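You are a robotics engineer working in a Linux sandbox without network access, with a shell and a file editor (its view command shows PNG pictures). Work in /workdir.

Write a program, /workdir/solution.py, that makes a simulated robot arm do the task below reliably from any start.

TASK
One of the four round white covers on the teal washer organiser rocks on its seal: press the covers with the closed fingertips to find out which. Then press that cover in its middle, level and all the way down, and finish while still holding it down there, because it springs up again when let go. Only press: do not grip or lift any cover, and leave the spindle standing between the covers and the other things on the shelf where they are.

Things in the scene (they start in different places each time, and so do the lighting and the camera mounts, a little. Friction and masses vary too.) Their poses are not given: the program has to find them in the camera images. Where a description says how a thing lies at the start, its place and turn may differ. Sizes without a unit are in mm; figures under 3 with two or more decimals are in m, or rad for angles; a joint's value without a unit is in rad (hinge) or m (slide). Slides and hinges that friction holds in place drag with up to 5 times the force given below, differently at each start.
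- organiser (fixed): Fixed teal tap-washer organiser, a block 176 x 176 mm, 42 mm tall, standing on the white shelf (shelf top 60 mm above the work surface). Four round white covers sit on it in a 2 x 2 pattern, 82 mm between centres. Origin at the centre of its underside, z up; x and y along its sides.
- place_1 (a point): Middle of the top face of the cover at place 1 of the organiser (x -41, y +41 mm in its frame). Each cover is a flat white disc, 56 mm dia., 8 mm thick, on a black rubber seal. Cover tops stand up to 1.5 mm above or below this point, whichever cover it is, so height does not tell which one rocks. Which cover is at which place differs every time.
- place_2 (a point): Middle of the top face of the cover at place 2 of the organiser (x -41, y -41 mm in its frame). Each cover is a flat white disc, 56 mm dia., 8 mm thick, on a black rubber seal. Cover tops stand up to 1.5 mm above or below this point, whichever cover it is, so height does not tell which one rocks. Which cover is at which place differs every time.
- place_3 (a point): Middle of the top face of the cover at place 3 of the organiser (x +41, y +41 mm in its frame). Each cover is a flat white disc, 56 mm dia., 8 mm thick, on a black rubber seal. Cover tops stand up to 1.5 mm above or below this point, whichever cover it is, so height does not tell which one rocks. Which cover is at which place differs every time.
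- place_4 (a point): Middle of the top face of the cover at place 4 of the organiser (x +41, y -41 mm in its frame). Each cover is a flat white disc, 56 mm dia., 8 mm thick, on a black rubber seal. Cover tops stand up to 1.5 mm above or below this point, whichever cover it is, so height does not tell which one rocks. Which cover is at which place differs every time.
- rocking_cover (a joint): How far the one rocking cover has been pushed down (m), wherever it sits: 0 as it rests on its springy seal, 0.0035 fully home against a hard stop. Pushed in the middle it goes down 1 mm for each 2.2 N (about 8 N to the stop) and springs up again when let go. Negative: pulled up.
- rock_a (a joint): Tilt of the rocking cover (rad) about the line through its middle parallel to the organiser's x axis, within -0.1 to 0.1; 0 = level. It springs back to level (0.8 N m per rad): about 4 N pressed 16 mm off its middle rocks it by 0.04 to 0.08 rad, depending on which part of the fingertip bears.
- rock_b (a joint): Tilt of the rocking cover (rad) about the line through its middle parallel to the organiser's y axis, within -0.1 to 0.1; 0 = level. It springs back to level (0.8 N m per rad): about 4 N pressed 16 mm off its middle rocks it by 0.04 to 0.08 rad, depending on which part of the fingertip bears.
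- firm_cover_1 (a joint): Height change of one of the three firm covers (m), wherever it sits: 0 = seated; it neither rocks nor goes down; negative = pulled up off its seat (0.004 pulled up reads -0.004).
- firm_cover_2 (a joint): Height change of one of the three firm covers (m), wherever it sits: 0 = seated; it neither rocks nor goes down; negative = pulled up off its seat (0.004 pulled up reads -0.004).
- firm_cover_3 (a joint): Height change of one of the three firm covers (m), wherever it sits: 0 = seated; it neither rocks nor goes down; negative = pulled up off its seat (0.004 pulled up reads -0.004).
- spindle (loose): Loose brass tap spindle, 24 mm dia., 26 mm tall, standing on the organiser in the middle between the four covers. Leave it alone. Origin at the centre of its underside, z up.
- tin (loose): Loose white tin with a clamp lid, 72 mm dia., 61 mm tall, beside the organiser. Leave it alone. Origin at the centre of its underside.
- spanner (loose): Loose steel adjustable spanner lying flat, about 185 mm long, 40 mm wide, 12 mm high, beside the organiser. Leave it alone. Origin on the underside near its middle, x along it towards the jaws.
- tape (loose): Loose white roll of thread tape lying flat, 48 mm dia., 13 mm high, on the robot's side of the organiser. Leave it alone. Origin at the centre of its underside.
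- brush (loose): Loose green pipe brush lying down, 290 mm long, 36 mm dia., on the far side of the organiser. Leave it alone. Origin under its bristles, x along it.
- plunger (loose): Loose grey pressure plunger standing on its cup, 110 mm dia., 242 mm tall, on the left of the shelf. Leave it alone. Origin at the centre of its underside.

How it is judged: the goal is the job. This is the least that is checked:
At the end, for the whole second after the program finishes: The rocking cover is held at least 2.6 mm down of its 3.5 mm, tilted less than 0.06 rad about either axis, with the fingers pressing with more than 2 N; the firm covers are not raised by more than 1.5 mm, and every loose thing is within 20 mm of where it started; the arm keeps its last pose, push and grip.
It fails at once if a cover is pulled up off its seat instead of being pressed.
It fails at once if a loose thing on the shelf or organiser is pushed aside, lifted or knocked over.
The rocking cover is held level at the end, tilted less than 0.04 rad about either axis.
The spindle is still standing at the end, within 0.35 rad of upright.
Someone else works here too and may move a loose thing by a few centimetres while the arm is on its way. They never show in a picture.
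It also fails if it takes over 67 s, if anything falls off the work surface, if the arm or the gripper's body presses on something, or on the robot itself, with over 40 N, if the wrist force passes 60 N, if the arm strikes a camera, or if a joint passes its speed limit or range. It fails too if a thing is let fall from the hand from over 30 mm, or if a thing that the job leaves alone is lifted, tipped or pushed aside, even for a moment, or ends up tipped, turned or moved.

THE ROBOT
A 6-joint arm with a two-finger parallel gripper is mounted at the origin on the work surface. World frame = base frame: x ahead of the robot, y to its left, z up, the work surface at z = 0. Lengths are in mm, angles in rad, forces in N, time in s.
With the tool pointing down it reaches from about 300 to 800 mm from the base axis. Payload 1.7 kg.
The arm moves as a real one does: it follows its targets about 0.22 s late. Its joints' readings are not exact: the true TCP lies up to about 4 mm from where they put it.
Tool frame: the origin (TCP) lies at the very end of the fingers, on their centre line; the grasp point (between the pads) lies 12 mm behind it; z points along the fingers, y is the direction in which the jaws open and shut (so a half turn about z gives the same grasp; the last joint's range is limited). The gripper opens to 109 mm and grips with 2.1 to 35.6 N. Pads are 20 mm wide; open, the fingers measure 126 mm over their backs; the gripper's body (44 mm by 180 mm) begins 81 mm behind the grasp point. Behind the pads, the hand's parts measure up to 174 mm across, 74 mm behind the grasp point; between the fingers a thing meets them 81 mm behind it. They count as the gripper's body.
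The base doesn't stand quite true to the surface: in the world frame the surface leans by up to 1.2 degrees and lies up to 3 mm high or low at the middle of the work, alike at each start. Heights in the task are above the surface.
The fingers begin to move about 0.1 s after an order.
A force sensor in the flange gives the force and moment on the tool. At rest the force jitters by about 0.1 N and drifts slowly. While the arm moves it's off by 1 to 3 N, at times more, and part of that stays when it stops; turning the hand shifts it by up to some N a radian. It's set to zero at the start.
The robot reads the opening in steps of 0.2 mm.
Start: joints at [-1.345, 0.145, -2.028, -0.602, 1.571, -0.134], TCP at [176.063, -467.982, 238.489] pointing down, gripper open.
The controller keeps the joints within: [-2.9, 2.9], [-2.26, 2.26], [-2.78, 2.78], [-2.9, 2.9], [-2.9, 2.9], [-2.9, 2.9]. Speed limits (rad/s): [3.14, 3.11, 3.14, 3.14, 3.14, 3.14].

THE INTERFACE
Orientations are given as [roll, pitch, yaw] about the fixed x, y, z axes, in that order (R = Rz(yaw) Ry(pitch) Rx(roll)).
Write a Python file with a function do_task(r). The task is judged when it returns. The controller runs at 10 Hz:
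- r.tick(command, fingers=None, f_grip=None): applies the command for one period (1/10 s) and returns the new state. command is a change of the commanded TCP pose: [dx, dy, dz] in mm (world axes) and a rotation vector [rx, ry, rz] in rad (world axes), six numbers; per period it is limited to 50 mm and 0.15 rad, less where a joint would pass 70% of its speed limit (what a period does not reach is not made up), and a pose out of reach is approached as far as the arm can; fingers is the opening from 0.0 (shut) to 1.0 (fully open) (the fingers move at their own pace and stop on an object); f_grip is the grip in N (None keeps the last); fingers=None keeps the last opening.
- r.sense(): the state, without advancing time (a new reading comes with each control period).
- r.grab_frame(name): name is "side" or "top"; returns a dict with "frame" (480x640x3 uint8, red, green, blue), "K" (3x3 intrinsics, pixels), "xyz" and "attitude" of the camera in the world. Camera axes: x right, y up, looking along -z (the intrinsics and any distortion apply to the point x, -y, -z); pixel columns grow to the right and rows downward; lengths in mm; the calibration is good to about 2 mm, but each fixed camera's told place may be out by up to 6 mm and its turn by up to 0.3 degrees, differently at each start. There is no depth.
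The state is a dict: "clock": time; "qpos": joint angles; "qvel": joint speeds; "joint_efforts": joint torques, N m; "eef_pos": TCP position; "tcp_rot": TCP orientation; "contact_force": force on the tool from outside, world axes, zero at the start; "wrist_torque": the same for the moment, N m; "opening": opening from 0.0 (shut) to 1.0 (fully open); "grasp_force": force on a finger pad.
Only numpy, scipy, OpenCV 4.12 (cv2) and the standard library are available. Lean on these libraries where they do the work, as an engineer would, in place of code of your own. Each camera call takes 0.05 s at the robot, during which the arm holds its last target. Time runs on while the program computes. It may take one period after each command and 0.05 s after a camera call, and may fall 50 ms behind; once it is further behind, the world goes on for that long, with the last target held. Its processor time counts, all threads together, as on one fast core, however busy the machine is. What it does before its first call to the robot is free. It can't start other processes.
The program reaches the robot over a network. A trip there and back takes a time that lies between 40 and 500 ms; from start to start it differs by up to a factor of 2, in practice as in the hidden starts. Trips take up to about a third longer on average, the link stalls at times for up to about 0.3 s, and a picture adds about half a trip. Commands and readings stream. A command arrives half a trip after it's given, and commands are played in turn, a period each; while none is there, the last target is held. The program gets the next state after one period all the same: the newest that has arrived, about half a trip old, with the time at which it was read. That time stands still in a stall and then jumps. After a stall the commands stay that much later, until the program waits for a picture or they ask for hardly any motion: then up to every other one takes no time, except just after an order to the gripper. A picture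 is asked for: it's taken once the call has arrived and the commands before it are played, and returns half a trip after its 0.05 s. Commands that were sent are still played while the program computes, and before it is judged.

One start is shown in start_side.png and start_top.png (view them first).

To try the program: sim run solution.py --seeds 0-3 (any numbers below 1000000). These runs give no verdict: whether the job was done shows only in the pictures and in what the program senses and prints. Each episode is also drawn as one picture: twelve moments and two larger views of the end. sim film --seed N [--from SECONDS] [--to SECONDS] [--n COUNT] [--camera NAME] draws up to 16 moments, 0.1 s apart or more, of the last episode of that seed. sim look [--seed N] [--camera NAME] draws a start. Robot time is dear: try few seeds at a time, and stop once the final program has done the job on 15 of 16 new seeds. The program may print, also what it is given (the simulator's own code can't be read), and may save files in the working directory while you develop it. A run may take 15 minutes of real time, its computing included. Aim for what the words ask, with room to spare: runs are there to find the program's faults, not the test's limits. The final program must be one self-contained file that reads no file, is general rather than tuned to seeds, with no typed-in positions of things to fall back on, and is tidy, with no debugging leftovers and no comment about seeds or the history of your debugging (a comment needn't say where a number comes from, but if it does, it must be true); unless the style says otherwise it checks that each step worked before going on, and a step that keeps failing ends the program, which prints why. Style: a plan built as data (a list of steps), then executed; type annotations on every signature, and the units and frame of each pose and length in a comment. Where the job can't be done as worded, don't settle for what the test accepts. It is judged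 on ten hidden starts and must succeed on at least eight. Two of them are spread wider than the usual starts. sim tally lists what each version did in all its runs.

View /workdir/start_side.png

View /workdir/start_top.png

```bash
cd /workdir; ls -la; sim --help; sim run --help; sim look --help; sim film --help; nproc
```

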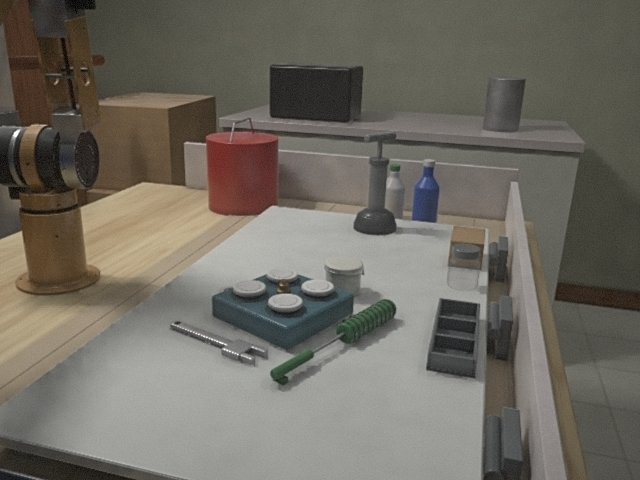

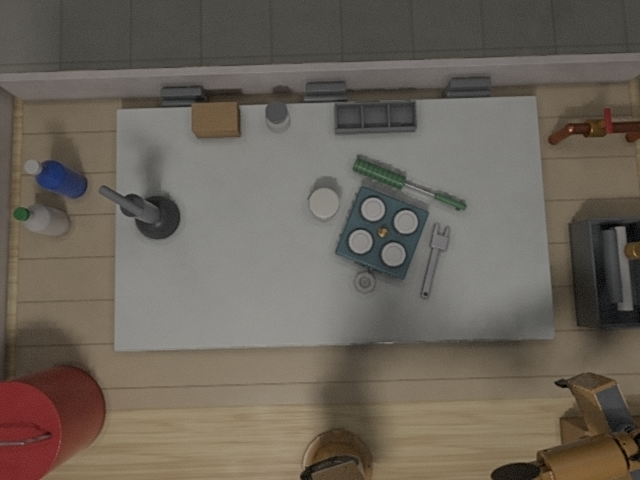

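```text
total 808
drwxr-xr-x  3 agent agent   4096 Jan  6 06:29 .
drwxr-xr-x 23 root  root    4096 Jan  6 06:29 ..
drwxr-xr-x  2 agent agent   4096 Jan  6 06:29 pics
-rw-r--r--  1 agent agent 422991 Jan  1  1970 start_side.png
-rw-r--r--  1 agent agent 388470 Jan  1  1970 start_top.png
usage: sim [-h] {run,look,film,tally} ...

positional arguments:
  {run,look,film,tally}

options:
  -h, --help            show this help message and exit
usage: sim run [-h] [--seeds SEEDS] [--film] program

positional arguments:
  program

options:
  -h, --help     show this help message and exit
  --seeds SEEDS
  --film
usage: sim look [-h] [--seed SEED] [--camera CAMERA]

options:
  -h, --help       show this help message and exit
  --seed SEED
  --camera CAMERA
usage: sim film [-h] [--seed SEED] [--from START] [--to STOP] [--n N]
                [--camera CAMERA]

options:
  -h, --help       show this help message and exit
  --seed SEED
  --from START
  --to STOP
  --n N
  --camera CAMERA
4
```

```bash
cd /workdir; cat > grab.py <<'E'
import numpy as np, pickle, time, os
def do_task(r):
    s=r.sense(); print(s)
    out={}
    for n in ("top","side"):
        out[n]=[r.grab_frame(n) for _ in range(3)]
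        f=out[n][0]; print({k:v for k,v in f.items() if k!='frame'}, r.sense()['clock'])
    os.makedirs('data',exist_ok=True)
    pickle.dump(out,open('data/g%d.pkl'%len(os.listdir('data')),'wb'))
E
sim run grab.py --seeds 0-1; sim look --seed 2; ls pics data; python3 -c "import cv2,scipy,matplotlib"
```

```text
seed 0: ran (2.43 s)
  peaks (forces smoothed over 0.04 s; joint_speed as a share of its limit): {'wrist_N': 0.02, 'joint_speed': 0.0}
  printed:
    {'clock': 0.0, 'qpos': array([-1.34500958,  0.14557388, -2.02910267, -0.60192036,  1.57080577,
           -0.13404202]), 'qvel': array([ 0.0002851 , -0.00013371, -0.000552  , -0.00107089, -0.00099474,
           -0.00045926]), 'joint_efforts': array([-2.19885984e-01, -2.36849727e+01,  1.30847457e+01, -3.18911788e+00,
           -8.97859461e-03,  3.51706953e-03]), 'eef_pos': array([ 175.95711389, -467.53651387,  237.67807934]), 'tcp_rot': array([-3.14132137e+00,  1.94101689e-03, -1.21096730e+00]), 'contact_force': array([0., 0., 0.]), 'wrist_torque': array([-4.84563439e-05, -6.81796240e-04,  4.12425636e-04]), 'grasp_force': 0.0, 'opening': 1.0003401360544217}
    {'K': array([[497.09237013,   0.        , 309.99971528],
           [  0.        , 497.09237013, 237.76916339],
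           [  0.        ,   0.        ,   1.        ]]), 'xyz': array([ 434.54122913,   11.59984053, 1260.01297122]), 'attitude': array([ 0.10765513,  0.0134264 , -1.57810957])} 0.55
    {'K': array([[586.19227256,   0.        , 315.81211535],
           [  0.        , 586.19227256, 242.26679656],
           [  0.        ,   0.        ,   1.        ]]), 'xyz': array([  852.44387568, -1019.73731757,   468.09444112]), 'attitude': array([ 1.26751859, -0.01982339,  0.27905162])} 1.0917
seed 1: ran (2.12 s)
  peaks (forces smoothed over 0.04 s; joint_speed as a share of its limit): {'wrist_N': 0.02, 'joint_speed': 0.0}
  printed:
    {'clock': 0.0, 'qpos': array([-1.34499001,  0.14559181, -2.02912996, -0.60193984,  1.5708113 ,
           -0.13399026]), 'qvel': array([-0.00037004,  0.00032812, -0.00041227, -0.00071602,  0.00082831,
            0.00036738]), 'joint_efforts': array([-2.17969342e-01, -2.36965626e+01,  1.30891201e+01, -3.18780531e+00,
            7.88185245e-04,  8.21231766e-03]), 'eef_pos': array([ 175.96593814, -467.52611118,  237.66107777]), 'tcp_rot': array([-3.14131256e+00,  1.96580968e-03, -1.21099949e+00]), 'contact_force': array([0., 0., 0.]), 'wrist_torque': array([0.00790241, 0.00526797, 0.00297771]), 'grasp_force': 0.0, 'opening': 1.0003401360544217}
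    {'K': array([[497.09237013,   0.        , 309.99971528],
           [  0.        , 497.09237013, 237.76916339],
           [  0.        ,   0.        ,   1.        ]]), 'xyz': array([ 416.923689  ,   21.84767817, 1281.13977775]), 'attitude': array([ 0.11687513,  0.01849162, -1.5908209 ])} 0.3833
    {'K': array([[586.19227256,   0.        , 315.81211535],
           [  0.        , 586.19227256, 242.26679656],
           [  0.        ,   0.        ,   1.        ]]), 'xyz': array([  851.93377158, -1005.63203429,   482.7291545 ]), 'attitude': array([1.25195937, 0.01724848, 0.26849185])} 0.7917
2 run
picture: /workdir/pics/look_1.png
data:
g0.pkl
g1.pkl

pics:
look_1.png
Traceback (most recent call last):
  File "<string>", line 1, in <module>
    import cv2,scipy,matplotlib
ModuleNotFoundError: No module named 'matplotlib'
```

```bash
cd /workdir; for s in 3 4 5 6 7 8; do sim look --seed $s --camera top; done; ls pics; python3 -c "
import cv2,pickle,numpy as np
print(cv2.imread('pics/look_1.png').shape, cv2.imread('pics/look_2.png').shape)
ims=[]
for i in (0,1):
  d=pickle.load(open(f'data/g{i}.pkl','rb'))
  ims.append(np.hstack([d[n][0]['frame'][...,::-1] for n in ('top','side')]))
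cv2.imwrite('a.png',np.vstack(ims))
"
```

View /workdir/a.png

```text
picture: /workdir/pics/look_2.png
picture: /workdir/pics/look_3.png
picture: /workdir/pics/look_4.png
picture: /workdir/pics/look_5.png
picture: /workdir/pics/look_6.png
picture: /workdir/pics/look_7.png
look_1.png
look_2.png
look_3.png
look_4.png
look_5.png
look_6.png
look_7.png
(480, 640, 3) (480, 640, 3)
```

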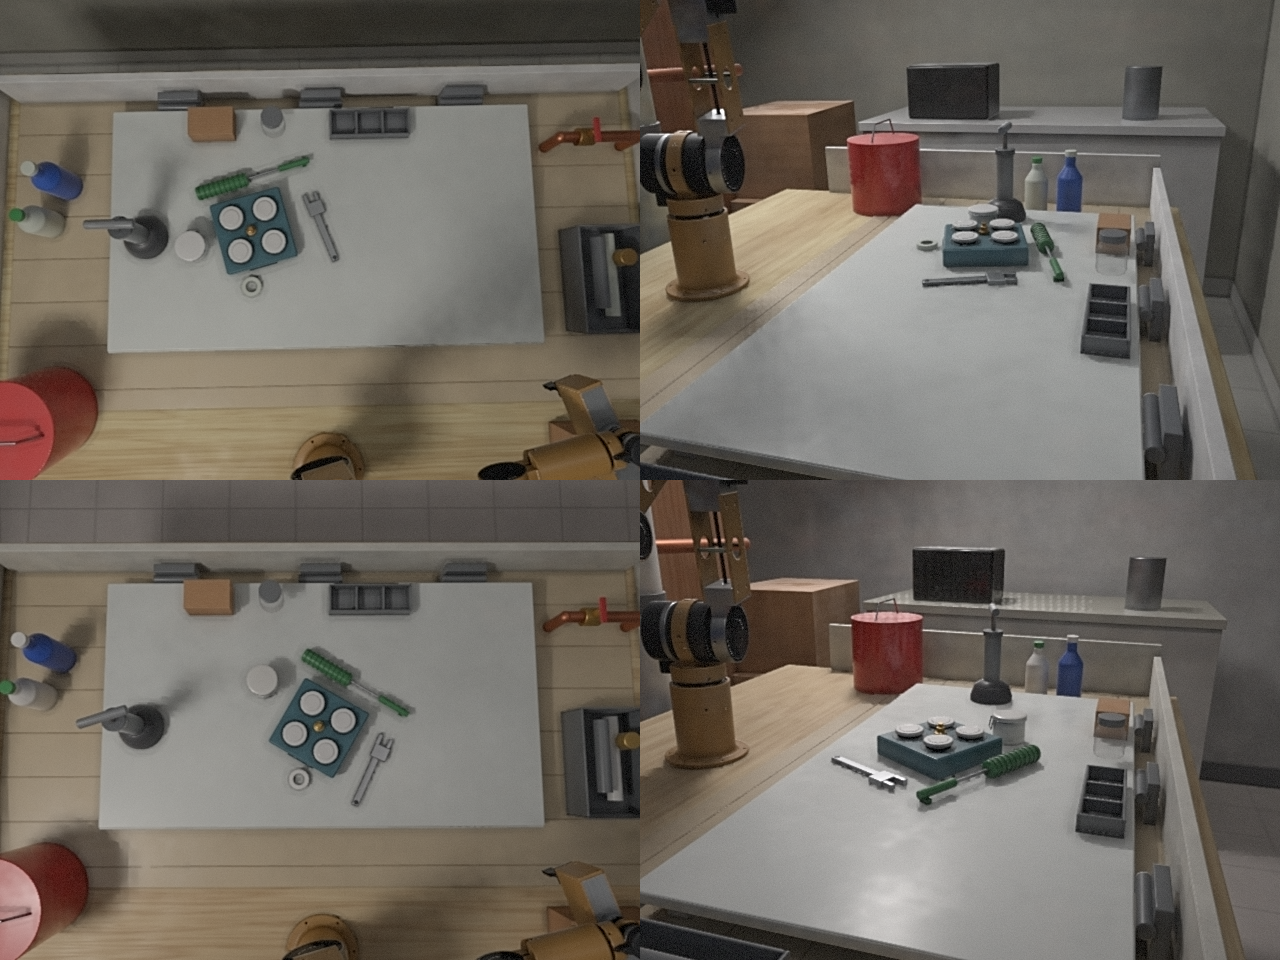

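```bash
cd /workdir; python3 -c "
import cv2,pickle,numpy as np
L=[cv2.imread(f'pics/look_{i}.png') for i in range(2,8)]
cv2.imwrite('a.png',np.vstack([np.hstack(L[:3]),np.hstack(L[3:])]))
d=pickle.load(open('data/g0.pkl','rb'));e=pickle.load(open('data/g1.pkl','rb'))
z=lambda f,x,y:cv2.resize(f['frame'][y-60:y+60,x-80:x+80,::-1],None,fx=5,fy=5,interpolation=cv2.INTER_CUBIC)
cv2.imwrite('b.png',np.vstack([np.hstack([z(d['top'][0],253,230),z(d['side'][0],345,240)]),np.hstack([z(e['top'][0],320,245),z(e['side'][0],300,260)])]))
"
```

View /workdir/a.png

View /workdir/b.png

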